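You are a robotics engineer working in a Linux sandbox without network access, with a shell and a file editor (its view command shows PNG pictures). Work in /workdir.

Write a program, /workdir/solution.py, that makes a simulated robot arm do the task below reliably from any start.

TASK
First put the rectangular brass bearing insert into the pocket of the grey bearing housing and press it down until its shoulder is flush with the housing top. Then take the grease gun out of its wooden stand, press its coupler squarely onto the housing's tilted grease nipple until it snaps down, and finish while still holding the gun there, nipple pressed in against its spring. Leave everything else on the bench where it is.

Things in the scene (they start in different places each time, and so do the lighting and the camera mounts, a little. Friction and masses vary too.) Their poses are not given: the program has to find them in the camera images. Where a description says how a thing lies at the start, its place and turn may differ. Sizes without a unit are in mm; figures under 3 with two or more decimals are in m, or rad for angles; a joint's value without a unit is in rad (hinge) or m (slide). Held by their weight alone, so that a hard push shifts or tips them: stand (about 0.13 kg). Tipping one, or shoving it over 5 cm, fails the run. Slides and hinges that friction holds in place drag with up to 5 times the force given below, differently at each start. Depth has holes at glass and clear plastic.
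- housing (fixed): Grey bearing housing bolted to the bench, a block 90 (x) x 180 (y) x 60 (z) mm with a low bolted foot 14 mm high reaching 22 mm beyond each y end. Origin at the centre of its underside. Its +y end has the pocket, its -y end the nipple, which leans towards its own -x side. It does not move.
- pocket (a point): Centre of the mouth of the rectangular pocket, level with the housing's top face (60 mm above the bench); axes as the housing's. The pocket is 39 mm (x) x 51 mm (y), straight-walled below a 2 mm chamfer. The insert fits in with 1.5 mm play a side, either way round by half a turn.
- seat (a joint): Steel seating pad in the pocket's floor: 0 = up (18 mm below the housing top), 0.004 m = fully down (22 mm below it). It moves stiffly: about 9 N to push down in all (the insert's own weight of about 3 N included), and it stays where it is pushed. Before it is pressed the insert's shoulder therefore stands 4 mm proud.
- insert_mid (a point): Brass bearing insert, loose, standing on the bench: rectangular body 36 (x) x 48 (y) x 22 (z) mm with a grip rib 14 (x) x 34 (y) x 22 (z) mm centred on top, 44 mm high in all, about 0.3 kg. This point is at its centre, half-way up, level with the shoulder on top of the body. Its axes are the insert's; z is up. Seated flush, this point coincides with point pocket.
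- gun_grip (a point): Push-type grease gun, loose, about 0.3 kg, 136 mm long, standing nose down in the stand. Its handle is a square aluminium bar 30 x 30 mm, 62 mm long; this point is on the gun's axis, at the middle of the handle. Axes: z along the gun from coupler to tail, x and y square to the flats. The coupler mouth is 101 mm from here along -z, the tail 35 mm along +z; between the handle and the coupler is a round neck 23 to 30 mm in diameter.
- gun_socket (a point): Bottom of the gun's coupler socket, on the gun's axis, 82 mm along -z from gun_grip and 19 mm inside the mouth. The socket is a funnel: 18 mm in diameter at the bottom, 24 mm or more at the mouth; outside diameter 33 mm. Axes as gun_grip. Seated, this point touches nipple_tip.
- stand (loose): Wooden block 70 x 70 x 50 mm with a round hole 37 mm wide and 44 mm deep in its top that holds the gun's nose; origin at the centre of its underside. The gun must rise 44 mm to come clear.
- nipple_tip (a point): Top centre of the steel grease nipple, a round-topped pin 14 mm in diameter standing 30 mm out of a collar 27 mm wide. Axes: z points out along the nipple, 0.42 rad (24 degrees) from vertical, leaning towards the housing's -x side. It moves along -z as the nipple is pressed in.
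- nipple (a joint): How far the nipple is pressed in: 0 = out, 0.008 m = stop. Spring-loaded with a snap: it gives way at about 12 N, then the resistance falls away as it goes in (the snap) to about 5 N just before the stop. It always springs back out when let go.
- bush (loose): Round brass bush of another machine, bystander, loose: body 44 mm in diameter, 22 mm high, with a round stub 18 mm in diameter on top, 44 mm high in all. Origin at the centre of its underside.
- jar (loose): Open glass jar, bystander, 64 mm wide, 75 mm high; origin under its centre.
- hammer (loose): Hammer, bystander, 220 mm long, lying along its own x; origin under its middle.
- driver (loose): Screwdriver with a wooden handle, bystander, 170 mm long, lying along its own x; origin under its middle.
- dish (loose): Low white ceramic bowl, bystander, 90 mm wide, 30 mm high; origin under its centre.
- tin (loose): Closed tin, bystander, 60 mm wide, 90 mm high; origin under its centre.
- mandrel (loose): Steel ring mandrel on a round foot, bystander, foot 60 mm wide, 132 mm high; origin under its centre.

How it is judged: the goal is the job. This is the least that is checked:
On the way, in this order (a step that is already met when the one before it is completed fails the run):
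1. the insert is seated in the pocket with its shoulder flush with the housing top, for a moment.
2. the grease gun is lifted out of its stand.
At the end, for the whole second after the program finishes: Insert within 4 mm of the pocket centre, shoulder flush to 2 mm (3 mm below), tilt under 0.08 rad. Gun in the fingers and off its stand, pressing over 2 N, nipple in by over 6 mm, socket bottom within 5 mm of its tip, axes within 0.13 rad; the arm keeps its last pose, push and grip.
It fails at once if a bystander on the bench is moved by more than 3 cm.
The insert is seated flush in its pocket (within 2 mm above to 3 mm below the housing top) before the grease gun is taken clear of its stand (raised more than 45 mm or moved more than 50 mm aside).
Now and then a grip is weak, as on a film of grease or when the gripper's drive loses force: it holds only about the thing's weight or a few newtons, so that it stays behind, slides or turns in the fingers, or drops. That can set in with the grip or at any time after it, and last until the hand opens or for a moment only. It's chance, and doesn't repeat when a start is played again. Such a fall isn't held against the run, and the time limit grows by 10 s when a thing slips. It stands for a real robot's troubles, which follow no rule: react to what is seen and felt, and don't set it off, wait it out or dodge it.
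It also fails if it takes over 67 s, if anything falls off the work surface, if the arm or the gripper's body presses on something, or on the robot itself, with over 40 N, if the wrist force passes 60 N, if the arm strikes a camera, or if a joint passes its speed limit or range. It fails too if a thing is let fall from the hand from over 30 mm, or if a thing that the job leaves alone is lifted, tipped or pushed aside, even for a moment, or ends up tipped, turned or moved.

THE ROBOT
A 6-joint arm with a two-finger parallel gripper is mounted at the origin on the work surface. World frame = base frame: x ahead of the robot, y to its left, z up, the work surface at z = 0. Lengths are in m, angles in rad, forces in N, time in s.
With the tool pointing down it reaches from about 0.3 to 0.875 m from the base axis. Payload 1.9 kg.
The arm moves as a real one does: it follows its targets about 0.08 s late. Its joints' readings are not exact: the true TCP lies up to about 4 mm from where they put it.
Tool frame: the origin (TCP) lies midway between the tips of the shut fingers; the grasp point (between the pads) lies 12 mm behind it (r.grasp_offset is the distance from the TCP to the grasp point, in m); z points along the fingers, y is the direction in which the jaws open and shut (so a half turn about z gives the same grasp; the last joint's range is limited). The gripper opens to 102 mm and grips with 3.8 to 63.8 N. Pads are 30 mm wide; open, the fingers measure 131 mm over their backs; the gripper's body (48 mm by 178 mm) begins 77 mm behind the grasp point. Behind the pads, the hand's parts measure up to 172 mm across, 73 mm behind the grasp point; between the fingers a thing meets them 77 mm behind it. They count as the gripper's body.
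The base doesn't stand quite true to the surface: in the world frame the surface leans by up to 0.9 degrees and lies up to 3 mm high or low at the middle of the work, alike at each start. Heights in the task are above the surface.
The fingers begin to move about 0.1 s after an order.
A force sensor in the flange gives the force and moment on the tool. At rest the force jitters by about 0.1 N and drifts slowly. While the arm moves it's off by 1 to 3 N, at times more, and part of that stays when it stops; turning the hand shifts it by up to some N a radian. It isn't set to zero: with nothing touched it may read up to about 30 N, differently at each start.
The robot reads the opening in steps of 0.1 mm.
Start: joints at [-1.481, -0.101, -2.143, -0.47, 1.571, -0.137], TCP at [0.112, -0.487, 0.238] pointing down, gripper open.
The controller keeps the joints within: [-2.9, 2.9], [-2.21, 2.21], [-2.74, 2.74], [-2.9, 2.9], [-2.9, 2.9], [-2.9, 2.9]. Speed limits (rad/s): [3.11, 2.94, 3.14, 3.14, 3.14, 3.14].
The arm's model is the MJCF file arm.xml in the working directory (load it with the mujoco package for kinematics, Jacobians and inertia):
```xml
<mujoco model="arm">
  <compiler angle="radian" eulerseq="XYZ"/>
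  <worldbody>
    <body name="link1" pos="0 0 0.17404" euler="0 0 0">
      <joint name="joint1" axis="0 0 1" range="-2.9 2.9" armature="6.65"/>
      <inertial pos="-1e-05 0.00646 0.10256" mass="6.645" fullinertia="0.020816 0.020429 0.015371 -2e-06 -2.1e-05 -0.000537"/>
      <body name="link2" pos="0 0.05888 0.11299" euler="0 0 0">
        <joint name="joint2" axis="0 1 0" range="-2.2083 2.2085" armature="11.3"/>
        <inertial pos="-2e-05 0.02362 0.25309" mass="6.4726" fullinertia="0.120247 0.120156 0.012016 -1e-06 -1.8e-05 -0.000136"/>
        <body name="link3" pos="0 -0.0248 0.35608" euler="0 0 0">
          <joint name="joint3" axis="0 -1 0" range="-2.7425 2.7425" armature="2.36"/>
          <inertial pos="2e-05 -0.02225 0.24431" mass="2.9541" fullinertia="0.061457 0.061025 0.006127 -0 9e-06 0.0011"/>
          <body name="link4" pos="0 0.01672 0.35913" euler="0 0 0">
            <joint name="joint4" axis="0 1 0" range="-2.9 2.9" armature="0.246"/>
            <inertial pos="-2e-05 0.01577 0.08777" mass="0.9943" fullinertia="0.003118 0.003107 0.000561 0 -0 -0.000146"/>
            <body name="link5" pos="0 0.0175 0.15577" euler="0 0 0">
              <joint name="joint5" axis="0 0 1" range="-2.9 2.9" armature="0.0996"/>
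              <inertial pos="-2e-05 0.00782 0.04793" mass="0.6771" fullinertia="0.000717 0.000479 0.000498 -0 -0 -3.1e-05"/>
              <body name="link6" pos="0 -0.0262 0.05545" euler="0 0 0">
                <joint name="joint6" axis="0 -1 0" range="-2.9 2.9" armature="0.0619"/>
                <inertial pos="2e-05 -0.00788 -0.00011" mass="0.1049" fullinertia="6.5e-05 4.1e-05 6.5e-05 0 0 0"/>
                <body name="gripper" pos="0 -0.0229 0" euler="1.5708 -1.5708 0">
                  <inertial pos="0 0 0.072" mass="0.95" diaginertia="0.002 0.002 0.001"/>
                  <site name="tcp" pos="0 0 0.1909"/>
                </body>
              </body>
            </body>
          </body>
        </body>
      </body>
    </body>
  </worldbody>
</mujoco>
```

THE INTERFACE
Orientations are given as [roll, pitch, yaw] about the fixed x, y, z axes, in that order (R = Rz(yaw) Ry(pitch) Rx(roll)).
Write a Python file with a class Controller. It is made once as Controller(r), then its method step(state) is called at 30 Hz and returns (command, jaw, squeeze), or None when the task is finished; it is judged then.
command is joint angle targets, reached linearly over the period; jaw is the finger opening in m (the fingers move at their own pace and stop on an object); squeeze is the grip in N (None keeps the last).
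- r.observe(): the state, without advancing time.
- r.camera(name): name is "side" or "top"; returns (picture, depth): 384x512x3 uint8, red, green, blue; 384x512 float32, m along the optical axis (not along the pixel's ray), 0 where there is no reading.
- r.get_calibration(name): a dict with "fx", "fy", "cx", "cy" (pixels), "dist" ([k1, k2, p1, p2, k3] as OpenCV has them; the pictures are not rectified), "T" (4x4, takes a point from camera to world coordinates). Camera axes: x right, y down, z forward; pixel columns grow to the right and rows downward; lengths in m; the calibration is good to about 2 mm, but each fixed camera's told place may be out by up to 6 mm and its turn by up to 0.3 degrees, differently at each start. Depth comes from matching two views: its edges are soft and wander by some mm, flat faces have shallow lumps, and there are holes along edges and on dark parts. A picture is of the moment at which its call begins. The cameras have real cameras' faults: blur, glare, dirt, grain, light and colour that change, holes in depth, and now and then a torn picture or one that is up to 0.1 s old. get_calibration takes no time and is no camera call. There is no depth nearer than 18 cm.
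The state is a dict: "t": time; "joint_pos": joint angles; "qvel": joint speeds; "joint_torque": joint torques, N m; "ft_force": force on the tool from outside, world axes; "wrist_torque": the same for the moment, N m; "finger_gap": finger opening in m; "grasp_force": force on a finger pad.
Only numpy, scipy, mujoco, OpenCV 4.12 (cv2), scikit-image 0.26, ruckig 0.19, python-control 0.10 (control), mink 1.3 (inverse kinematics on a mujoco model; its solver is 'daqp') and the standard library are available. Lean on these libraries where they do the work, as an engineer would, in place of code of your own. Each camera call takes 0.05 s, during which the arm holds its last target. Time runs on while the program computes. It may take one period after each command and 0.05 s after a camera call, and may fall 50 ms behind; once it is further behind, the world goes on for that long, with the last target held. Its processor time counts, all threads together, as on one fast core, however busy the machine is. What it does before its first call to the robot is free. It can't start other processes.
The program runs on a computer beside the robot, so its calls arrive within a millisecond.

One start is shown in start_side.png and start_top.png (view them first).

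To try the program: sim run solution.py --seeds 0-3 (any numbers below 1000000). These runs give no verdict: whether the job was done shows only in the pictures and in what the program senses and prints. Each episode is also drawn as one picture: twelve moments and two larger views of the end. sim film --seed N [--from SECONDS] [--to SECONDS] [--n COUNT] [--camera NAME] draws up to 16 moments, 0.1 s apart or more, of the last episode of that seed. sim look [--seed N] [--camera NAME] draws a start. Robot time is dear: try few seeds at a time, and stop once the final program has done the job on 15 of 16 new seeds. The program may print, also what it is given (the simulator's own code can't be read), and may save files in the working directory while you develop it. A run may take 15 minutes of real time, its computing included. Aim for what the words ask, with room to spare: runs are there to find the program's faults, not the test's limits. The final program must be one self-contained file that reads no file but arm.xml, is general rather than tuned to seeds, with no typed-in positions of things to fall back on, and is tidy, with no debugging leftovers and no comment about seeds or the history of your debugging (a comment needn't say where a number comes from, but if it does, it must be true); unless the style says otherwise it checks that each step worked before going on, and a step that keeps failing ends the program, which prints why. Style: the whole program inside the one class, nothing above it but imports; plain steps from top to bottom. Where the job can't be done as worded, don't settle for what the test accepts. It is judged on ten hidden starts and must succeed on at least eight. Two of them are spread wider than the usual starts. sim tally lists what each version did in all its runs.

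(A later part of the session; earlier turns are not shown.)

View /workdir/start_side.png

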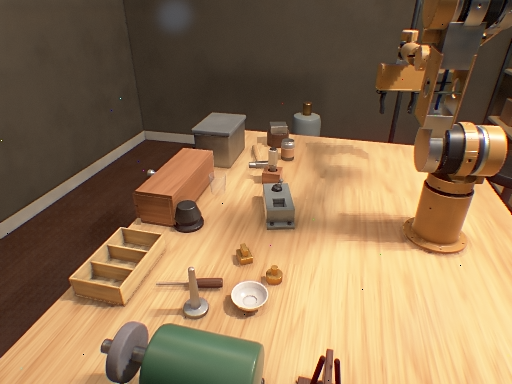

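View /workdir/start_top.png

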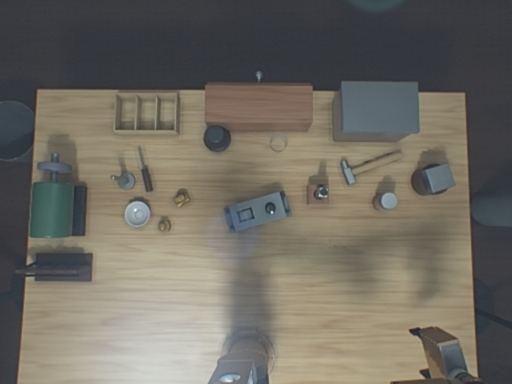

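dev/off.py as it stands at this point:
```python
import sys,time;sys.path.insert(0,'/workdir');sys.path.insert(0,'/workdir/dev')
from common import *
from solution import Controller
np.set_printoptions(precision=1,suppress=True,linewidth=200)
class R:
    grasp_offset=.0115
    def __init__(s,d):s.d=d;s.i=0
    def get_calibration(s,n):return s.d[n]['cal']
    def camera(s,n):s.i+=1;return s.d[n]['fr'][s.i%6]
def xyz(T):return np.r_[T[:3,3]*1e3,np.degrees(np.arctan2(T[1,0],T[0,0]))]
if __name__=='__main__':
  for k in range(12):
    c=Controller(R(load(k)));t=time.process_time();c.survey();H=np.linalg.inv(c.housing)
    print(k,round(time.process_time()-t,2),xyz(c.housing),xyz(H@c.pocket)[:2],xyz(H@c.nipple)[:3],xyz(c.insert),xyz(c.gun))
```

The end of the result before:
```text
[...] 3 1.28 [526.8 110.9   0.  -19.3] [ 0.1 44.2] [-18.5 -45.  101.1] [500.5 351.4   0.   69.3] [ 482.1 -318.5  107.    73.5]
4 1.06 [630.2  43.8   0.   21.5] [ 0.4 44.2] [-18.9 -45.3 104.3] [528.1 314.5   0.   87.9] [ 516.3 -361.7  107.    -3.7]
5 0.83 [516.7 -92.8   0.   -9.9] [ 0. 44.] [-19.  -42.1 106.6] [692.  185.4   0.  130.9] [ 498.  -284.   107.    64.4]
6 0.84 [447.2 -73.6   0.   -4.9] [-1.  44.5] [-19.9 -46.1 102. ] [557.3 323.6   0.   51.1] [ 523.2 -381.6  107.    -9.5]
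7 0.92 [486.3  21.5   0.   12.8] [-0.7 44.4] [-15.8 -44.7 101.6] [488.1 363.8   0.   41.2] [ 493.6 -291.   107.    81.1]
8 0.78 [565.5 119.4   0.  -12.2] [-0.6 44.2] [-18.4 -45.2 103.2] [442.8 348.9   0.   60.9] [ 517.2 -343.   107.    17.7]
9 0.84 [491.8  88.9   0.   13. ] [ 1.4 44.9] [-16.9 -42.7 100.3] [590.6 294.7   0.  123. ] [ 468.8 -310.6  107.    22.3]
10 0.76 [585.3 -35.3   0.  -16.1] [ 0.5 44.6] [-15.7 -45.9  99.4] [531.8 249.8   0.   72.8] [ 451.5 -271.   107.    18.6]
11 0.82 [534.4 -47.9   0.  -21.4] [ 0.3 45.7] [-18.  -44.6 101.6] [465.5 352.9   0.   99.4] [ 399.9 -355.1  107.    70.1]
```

```bash
cd /workdir; cat > dev/go.sh <<'E'
#!/bin/bash
cd /workdir; cat solution.py dev/wrap.py $2 > dev/logged.py; sim run dev/logged.py --seeds $1
E
chmod +x dev/go.sh; time dev/go.sh 0-2
cat > dev/plot.py <<'E'
import sys,pickle,numpy as np,matplotlib;matplotlib.use('Agg');import matplotlib.pyplot as plt
ks=[int(a) for a in sys.argv[1].split(',')];t0,t1=(float(a) for a in sys.argv[2:4]) if len(sys.argv)>2 else (0,99)
fig,ax=plt.subplots(3*len(ks),1,figsize=(18,min(18,9*len(ks))))
for j,k in enumerate(ks):
    L=pickle.load(open('/workdir/data/run%03d.pkl'%k,'rb'))['log'];L=[l for l in L if t0<=l['t']<=t1]
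    g=lambda n:np.array([l[n] for l in L]);t=g('t');a=ax[3*j:]
    F=g('ft_force');a[0].plot(t,F-np.median(F,0));a[1].plot(t,g('hand')[:,2,3]*1e3);a[1].plot(t,g('target')[:,2,3]*1e3,':');a[2].plot(t,g('finger_gap')*1e3,t,g('grasp_force'))
    prev=None
    for l in L:
        w=[x for x in l['where'] if x not in('job','command','wait','move','travel','attempt','retry')][:2]
        if w!=prev:a[1].text(l['t'],a[1].get_ylim()[0],' '+'/'.join(w),rotation=90,fontsize=7);prev=w
    for b in a[:3]:b.grid()
plt.tight_layout();plt.savefig('/workdir/pics/a.png')
E
python dev/plot.py 0,1
```

View /workdir/pics/a.png

```text
seed 0: ran (39.7 s, 0.33 s of it while the program computed)
  peaks (forces smoothed over 0.04 s; joint_speed as a share of its limit): {'wrist_N': 33.97, 'joint_speed': 0.69}
  printed:
    grip 0.03399 14.99910369515419
    grip 0.013699 59.98175382614136
    lowered 0.0692566281323789
    pressed 0.06012030798427131
    grip 0.03811 59.997986300707566
    gun [-6.81675532e-05 -2.19554722e-04 -1.00122788e-02]
    Done: the insert is flush and the gun is held on the nipple.
    log 2
seed 1: ran (40.55 s, 0.58 s of it while the program computed)
  peaks (forces smoothed over 0.04 s; joint_speed as a share of its limit): {'wrist_N': 27.74, 'joint_speed': 0.64}
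  printed:
    grip 0.033887 14.999518990516663
    grip 0.013699 59.99824583530426
    lowered 0.06878501655588189
    pressed 0.060107841096735386
    grip 0.030487999999999998 58.81875365048472
    gun [ 0.00075405 -0.00034462 -0.01090882]
    Done: the insert is flush and the gun is held on the nipple.
    log 1
seed 2: ran (38.88 s, 0.38 s of it while the program computed)
  peaks (forces smoothed over 0.04 s; joint_speed as a share of its limit): {'wrist_N': 30.66, 'joint_speed': 0.7}
  printed:
    grip 0.033887 15.001886487007141
    grip 0.013699 59.957900047302246
    lowered 0.07024939687874075
    pressed 0.0602757995530664
    grip 0.036668 59.99378408276243
    gun [ 9.67760253e-05 -7.85583942e-05 -7.30506269e-03]
    Done: the insert is flush and the gun is held on the nipple.
    log 0
seed 0 drawn, picture: /workdir/pics/film_16_0.png
seed 1 drawn, picture: /workdir/pics/film_16_1.png
seed 2 drawn, picture: /workdir/pics/film_16_2.png
3 run

real	1m11.933s
user	0m0.051s
sys	0m0.011s
```

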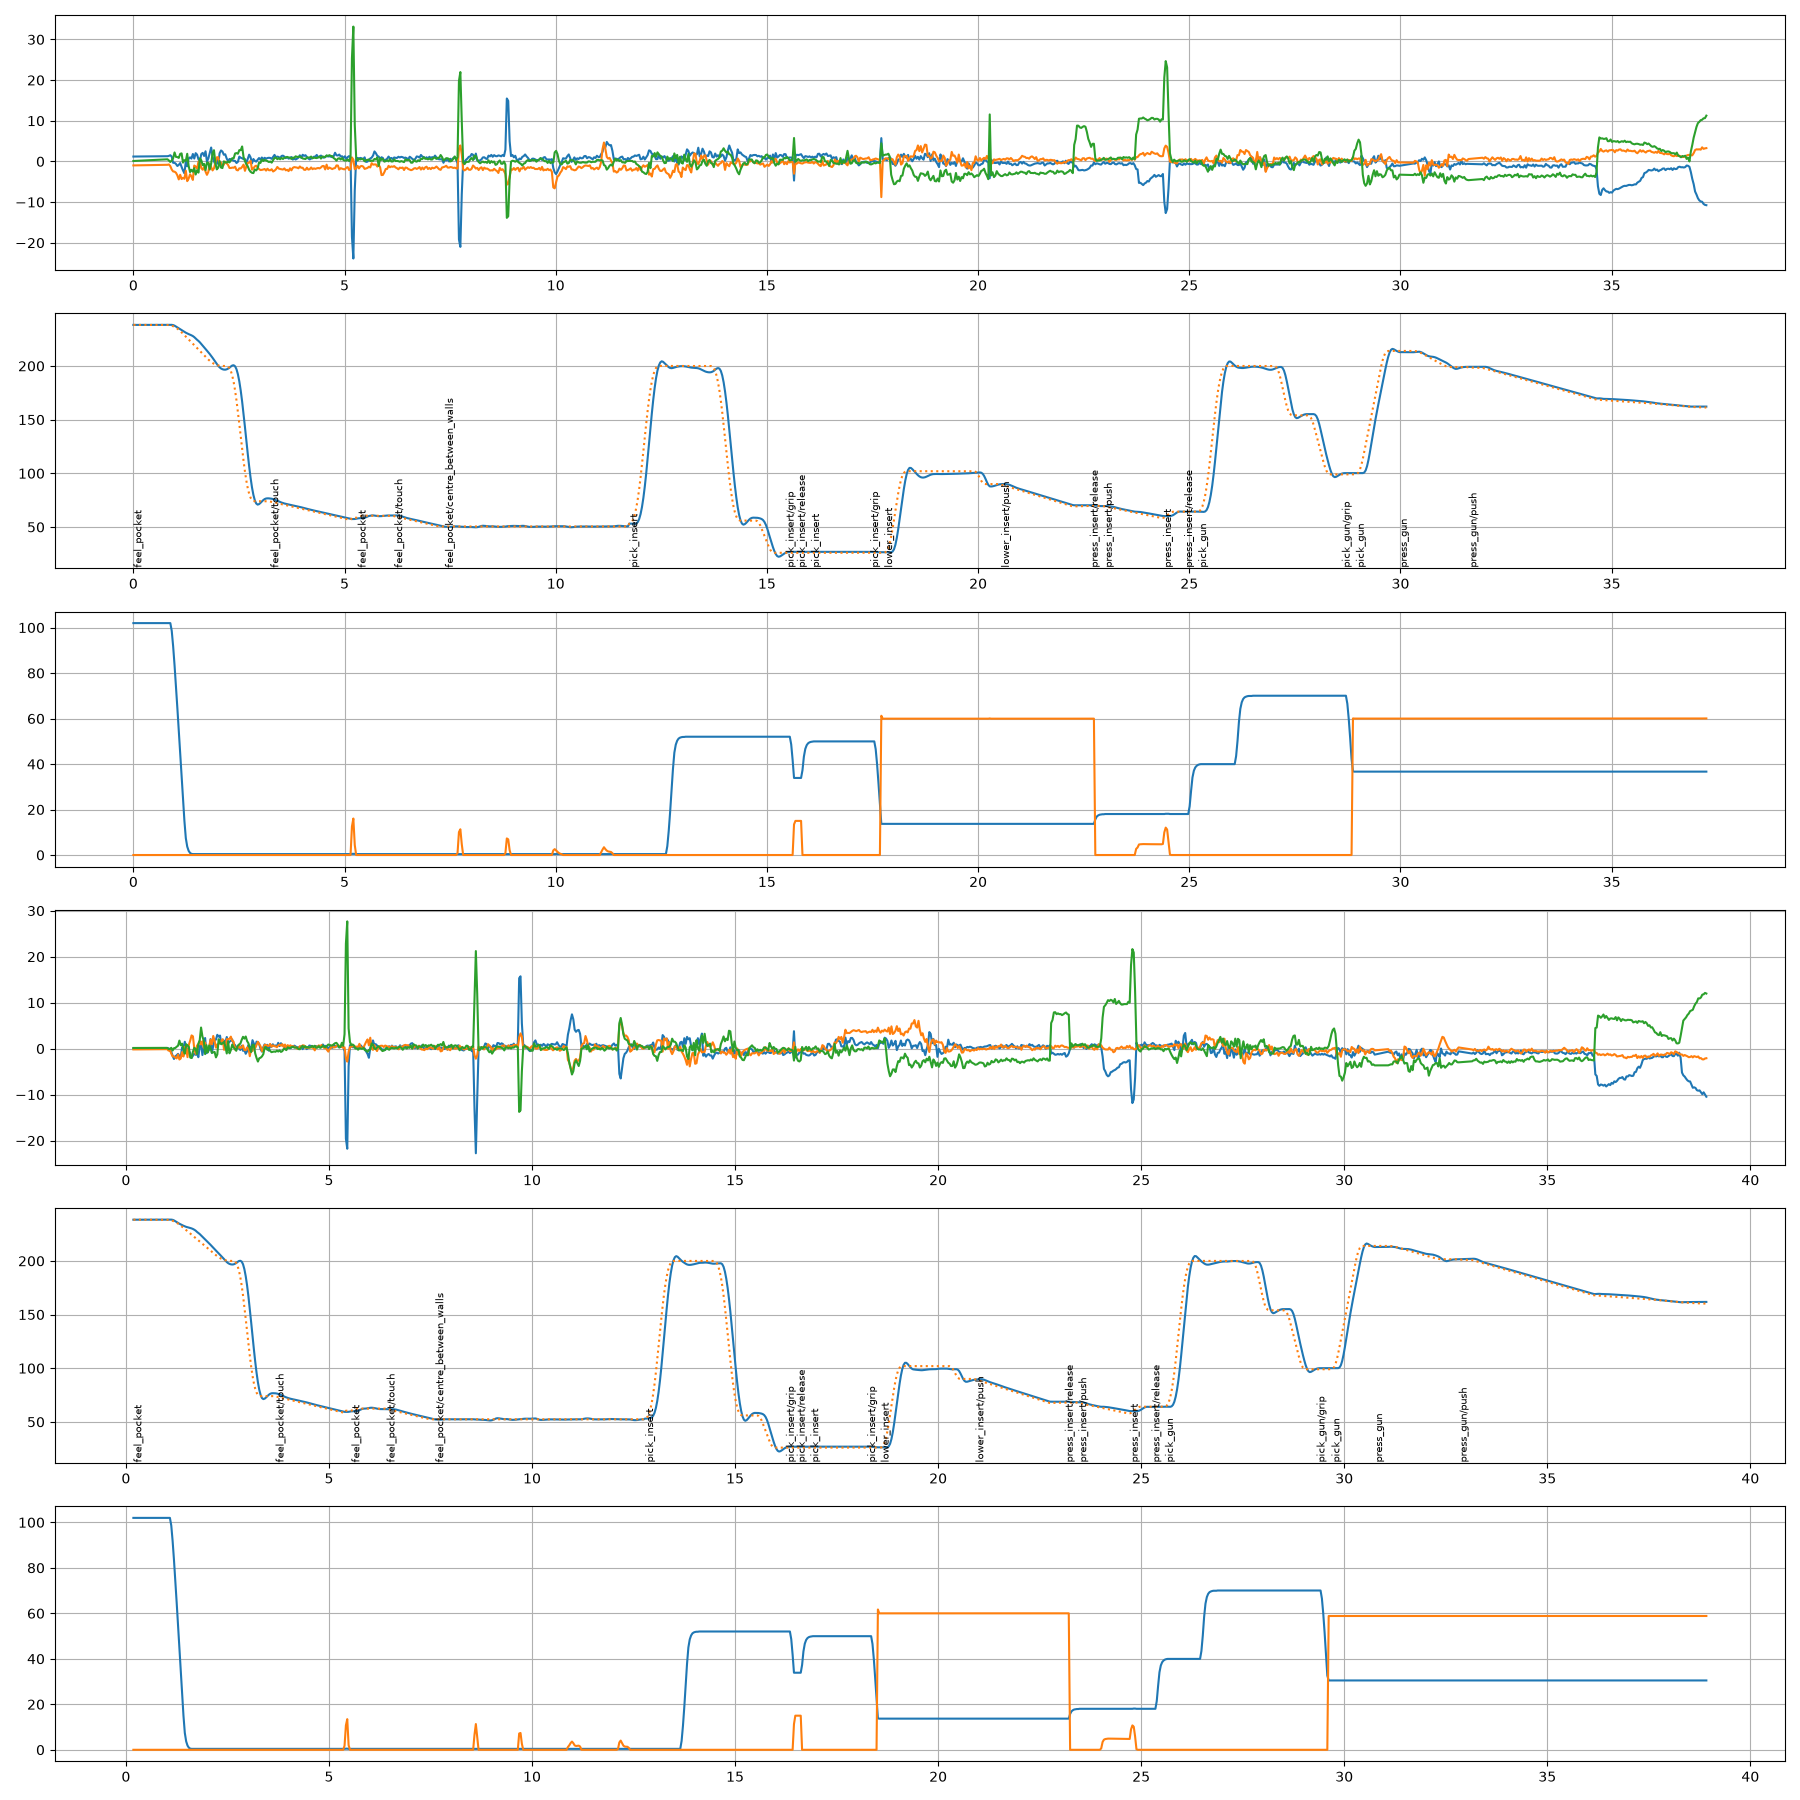

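```bash
cd /workdir; cat > dev/ident.py <<'E'
import pickle,numpy as np,mujoco
np.set_printoptions(precision=4,suppress=True,linewidth=200)
m=mujoco.MjModel.from_xml_path('arm.xml');d=mujoco.MjData(m)
for k in range(3):
    L=pickle.load(open('data/run%03d.pkl'%k,'rb'))['log'];g=lambda n:np.array([l[n] for l in L])
    t,q,qc,v=g('t'),g('joint_pos'),g('q'),g('qvel');dt=1/30
    ok=[i for i in range(3,len(t)-2) if abs(t[i+1]-t[i-3]-4*dt)<2e-3 and t[i]>1.5 and any(w=='move' for w in L[i]['where']+L[i-6]['where']) and 'feel_pocket' not in L[i]['where'][:2] or (2<t[i]<3.4)]
    A=[];
    for i in ok:
        d.qpos[:]=q[i];mujoco.mj_forward(m,d);a=(q[i+1]-2*q[i]+q[i-1])/dt**2;Ma=np.zeros(6);mujoco.mj_mulM(m,d,Ma,a)
        A.append((qc[i-1]-q[i],(q[i+1]-q[i-1])/2/dt,Ma,a))
    A=np.array(A)
    for j in range(6):
        X=np.c_[A[:,1,j],A[:,2,j],A[:,3,j]*0,np.ones(len(A))];c=np.linalg.lstsq(X,A[:,0,j],rcond=None)[0]
        X2=np.c_[A[:,1,j],A[:,3,j],np.ones(len(A))];c2=np.linalg.lstsq(X2,A[:,0,j],rcond=None)[0]
        print(k,j,'lag %.3f K %.0f'%(c[0],1/c[1]),'res %.5f'%(X@c-A[:,0,j]).std(),'| acc',c2[:2],'res %.5f'%(X2@c2-A[:,0,j]).std(),'lagonly %.5f'%(A[:,0,j]-c[0]*A[:,1,j]).std())
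E
python dev/ident.py
```

View /workdir/pics/film_16_1.png

```text
0 0 lag 0.075 K 1859 res 0.00092 | acc [0.0748 0.0041] res 0.00095 lagonly 0.00390
0 1 lag 0.075 K 2948 res 0.00205 | acc [0.0746 0.0043] res 0.00206 lagonly 0.00751
0 2 lag 0.074 K 1087 res 0.00090 | acc [0.0743 0.0028] res 0.00095 lagonly 0.00367
0 3 lag 0.075 K 140 res 0.00196 | acc [0.0747 0.0014] res 0.00110 lagonly 0.00283
0 4 lag 0.079 K 302 res 0.00031 | acc [0.08   0.0018] res 0.00027 lagonly 0.00037
0 5 lag 0.074 K 43 res 0.00021 | acc [0.0739 0.0014] res 0.00021 lagonly 0.00222
1 0 lag 0.074 K 1889 res 0.00097 | acc [0.0739 0.0042] res 0.00098 lagonly 0.00410
1 1 lag 0.075 K 2977 res 0.00194 | acc [0.0753 0.0043] res 0.00195 lagonly 0.00660
1 2 lag 0.075 K 1135 res 0.00099 | acc [0.0749 0.0028] res 0.00103 lagonly 0.00287
1 3 lag 0.076 K 148 res 0.00192 | acc [0.0751 0.0014] res 0.00110 lagonly 0.00234
1 4 lag 0.075 K 323 res 0.00035 | acc [0.0757 0.0018] res 0.00028 lagonly 0.00041
1 5 lag 0.074 K 44 res 0.00025 | acc [0.0739 0.0014] res 0.00025 lagonly 0.00245
2 0 lag 0.075 K 1844 res 0.00092 | acc [0.0748 0.004 ] res 0.00094 lagonly 0.00390
2 1 lag 0.074 K 2960 res 0.00221 | acc [0.0744 0.0043] res 0.00222 lagonly 0.00771
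2 2 lag 0.075 K 1086 res 0.00097 | acc [0.0746 0.0028] res 0.00102 lagonly 0.00368
2 3 lag 0.075 K 131 res 0.00185 | acc [0.0748 0.0014] res 0.00096 lagonly 0.00274
2 4 lag 0.078 K 281 res 0.00033 | acc [0.078  0.0013] res 0.00024 lagonly 0.00038
2 5 lag 0.074 K 44 res 0.00026 | acc [0.0738 0.0014] res 0.00026 lagonly 0.00317
```

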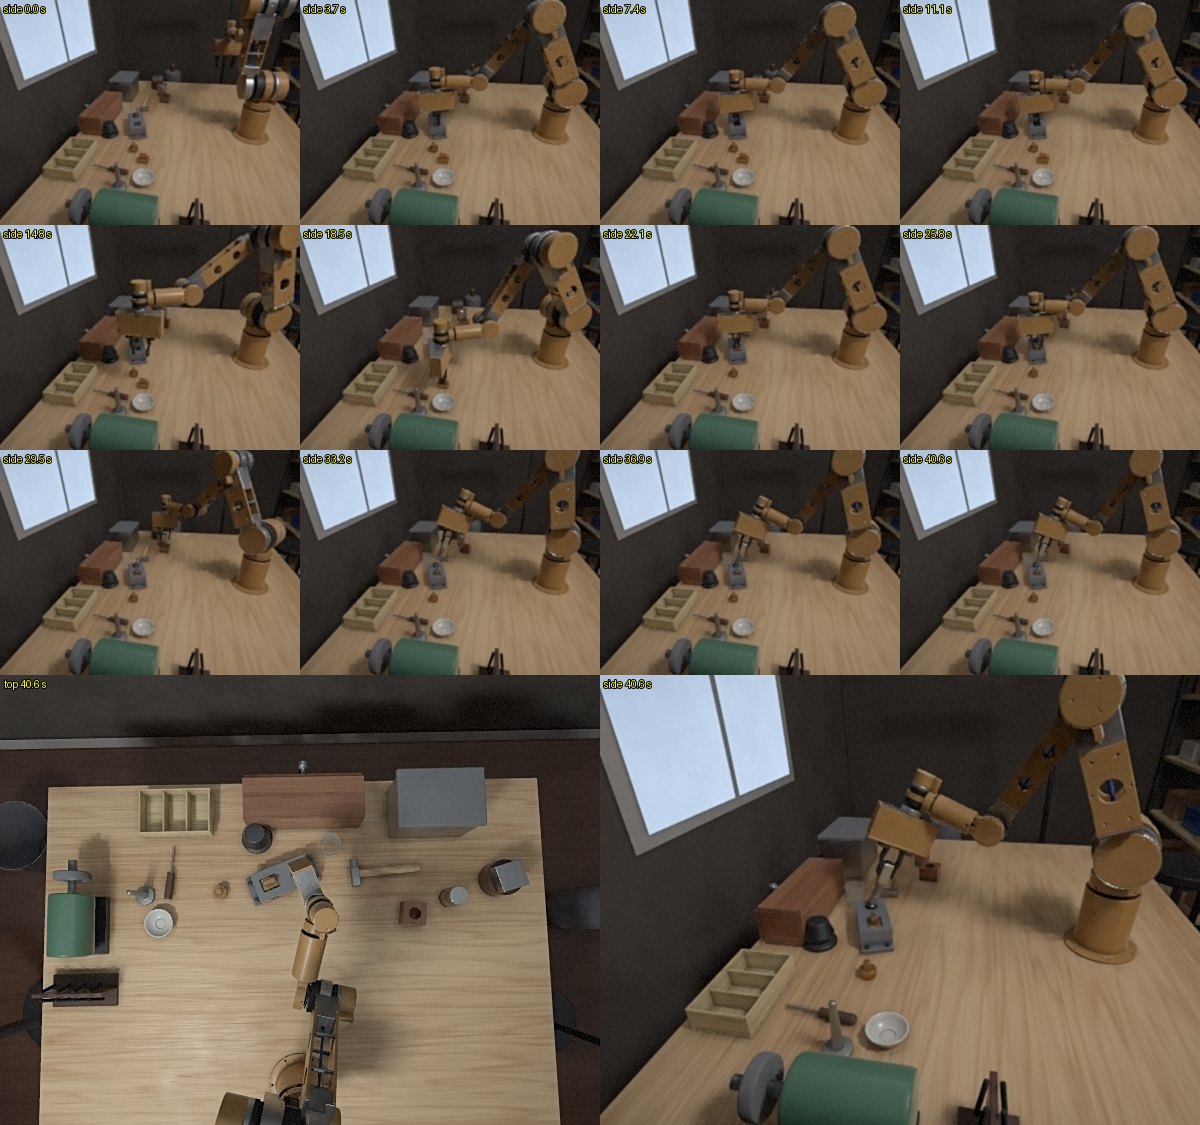

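```bash
cd /workdir; cat > dev/inhand.py <<'E'
from off import *
import matplotlib;matplotlib.use('Agg');import matplotlib.pyplot as plt
def restore(k,j):
    D=pickle.load(open('/workdir/data/run%03d.pkl'%k,'rb'))
    c=Controller(R({n:dict(cal=D['cal'][i]) for i,n in enumerate(('top','side'))}));l=D['looks'][j]
    for i,cam in enumerate(c.cameras):cam.depth=l['depth'][i];cam.pose=l['pose'][i] if j else D['looks'][1]['pose'][i]
    for a in('bench','housing','pocket','nipple','insert','gun','stand'):setattr(c,a,D.get(a))
    return c,l,D
if __name__=='__main__':
  fig,ax=plt.subplots(6,6,figsize=(18,18))
  for k in range(3):
    for j in (1,2,3):
        c,l,D=restore(k,j);H=l['hand']
        for i in (0,1):
            P=c.points(c.cameras[1]).reshape(-1,3);Q=(P-H[:3,3])@H[:3,:3]*1e3;m=(abs(Q[:,0])<70)&(abs(Q[:,1])<70)&(Q[:,2]>-90)&(Q[:,2]<130)
            a=ax[2*k,2*(j-1)+i];a.scatter(Q[m,i],-Q[m,2],c=Q[m,1-i],s=6,cmap='turbo');a.set_aspect('equal');a.grid()
            w=c.windows((H@[0,0,.03,1])[:3],.1)[i];ax[2*k+1,2*(j-1)+i].imshow(w.depth,cmap='turbo')
  plt.tight_layout();plt.savefig('/workdir/pics/a.png')
E
cd dev; python inhand.py
```

View /workdir/pics/a.png

```text
Traceback (most recent call last):
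  File "/workdir/dev/inhand.py", line 13, in <module>
    c,l,D=restore(k,j);H=l['hand']
          ~~~~~~~^^^^^
  File "/workdir/dev/inhand.py", line 5, in restore
    c=Controller(R({n:dict(cal=D['cal'][i]) for i,n in enumerate(('top','side'))}));l=D['looks'][j]
  File "/workdir/solution.py", line 41, in __init__
    model = mujoco.MjModel.from_xml_path("arm.xml")
ValueError: ParseXML: Error opening file 'arm.xml'
```

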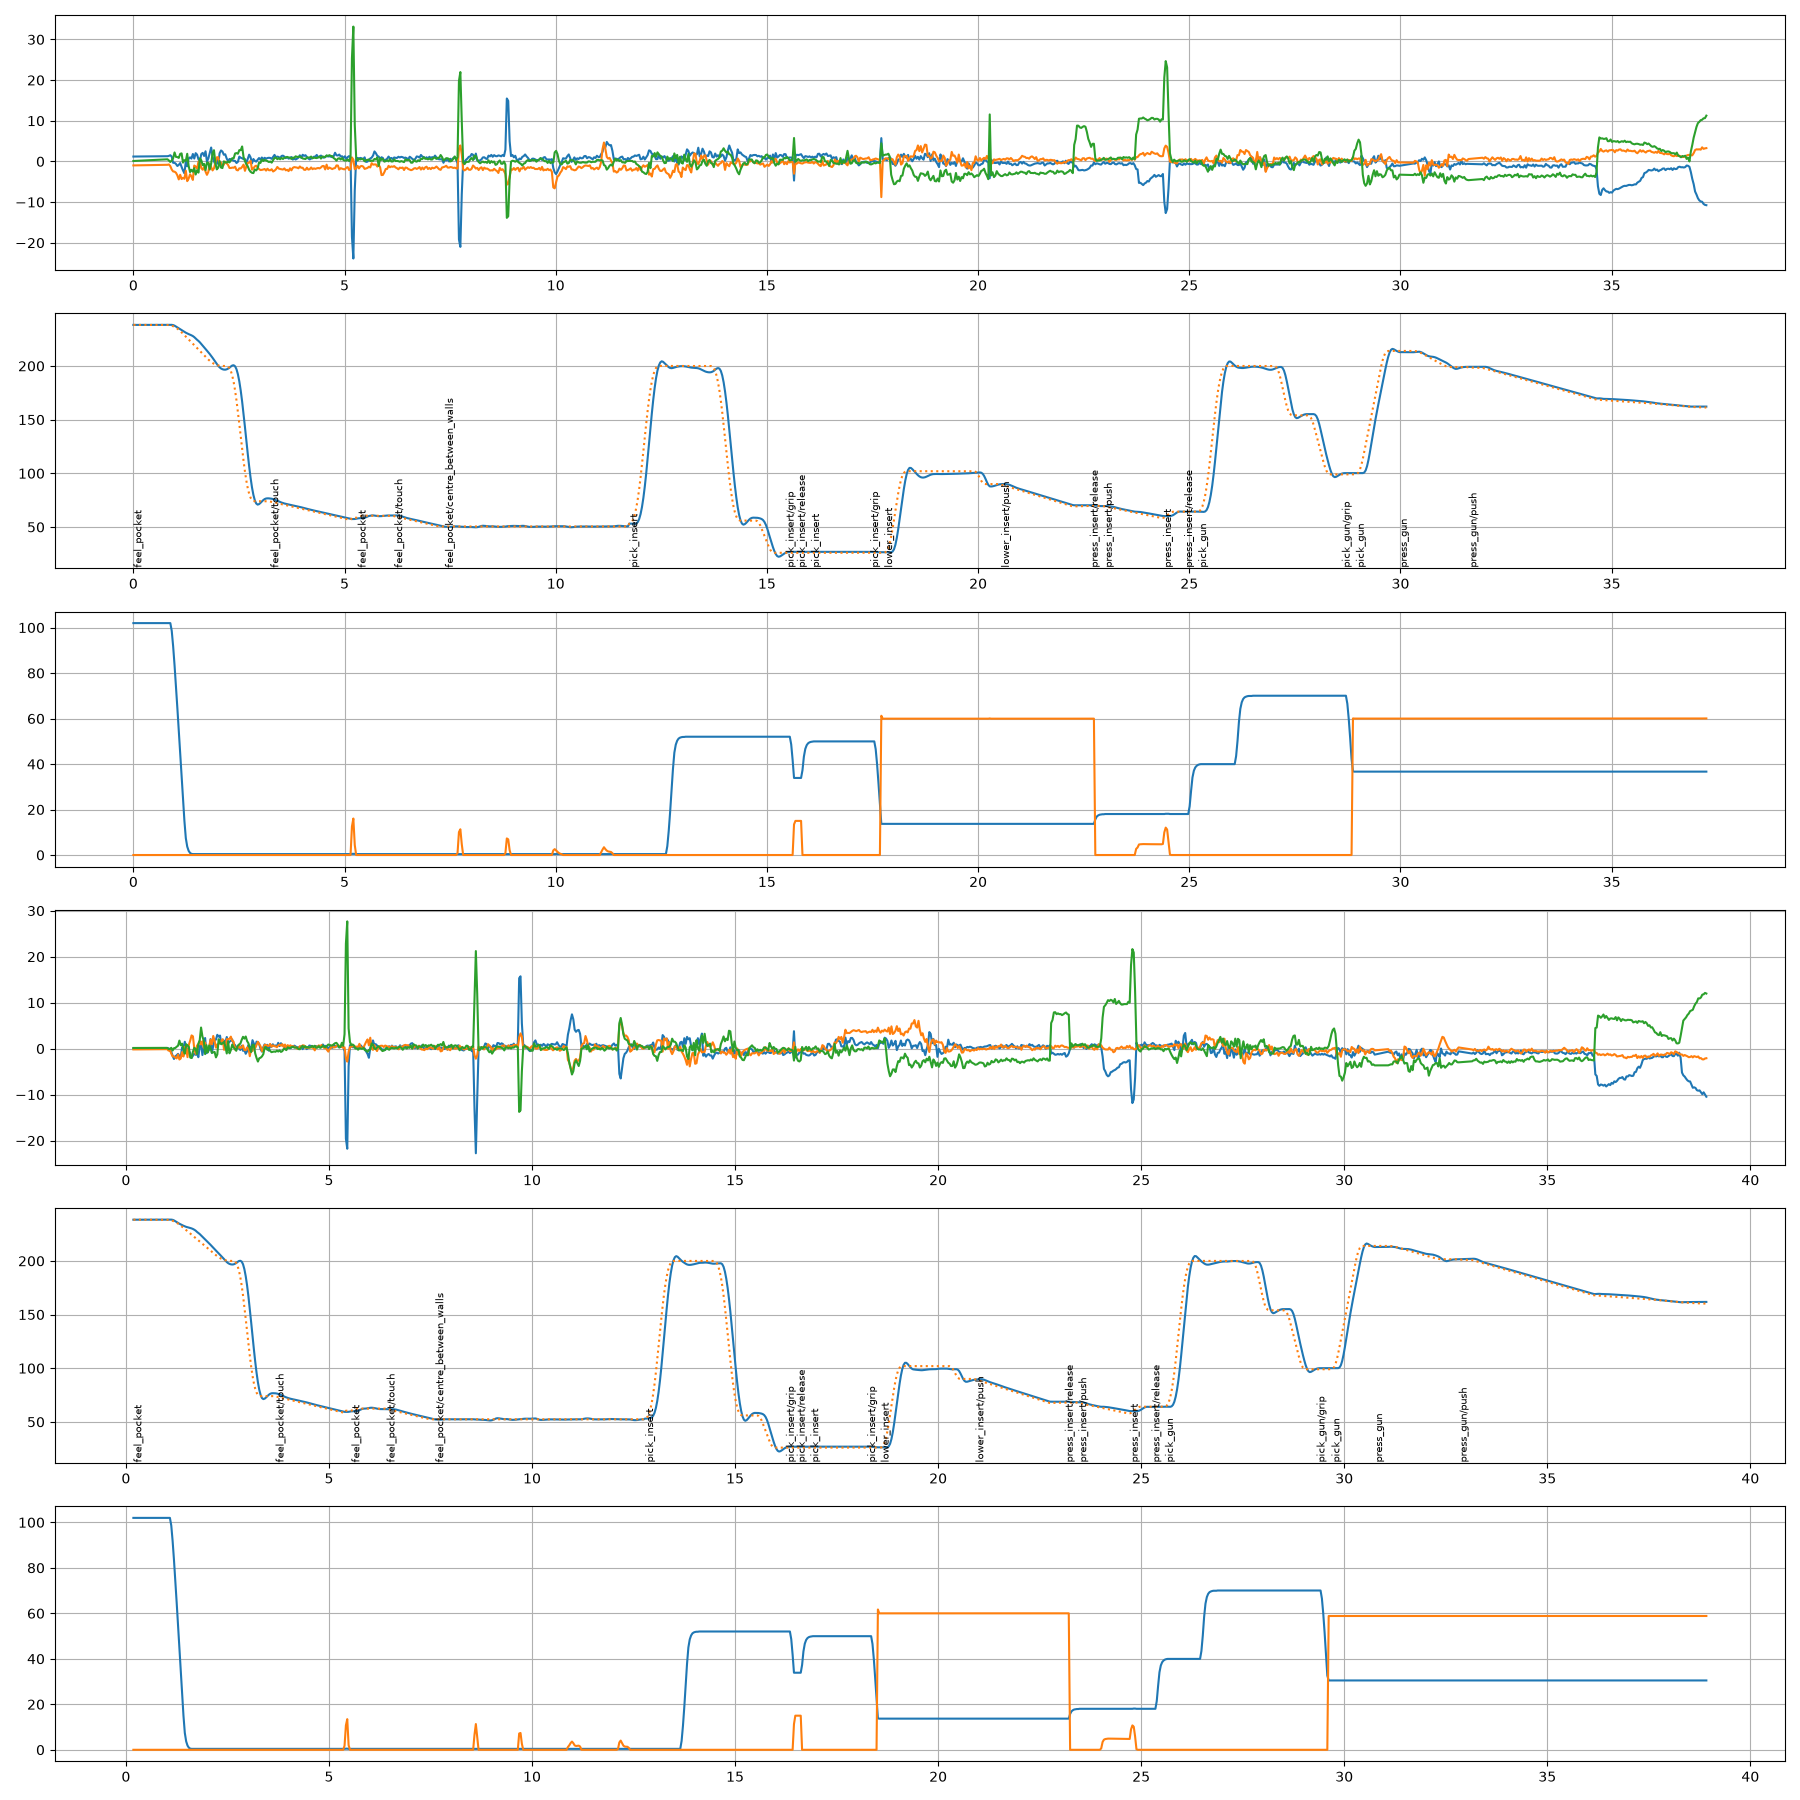

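```bash
cd /workdir; python dev/inhand.py
```

View /workdir/pics/a.png

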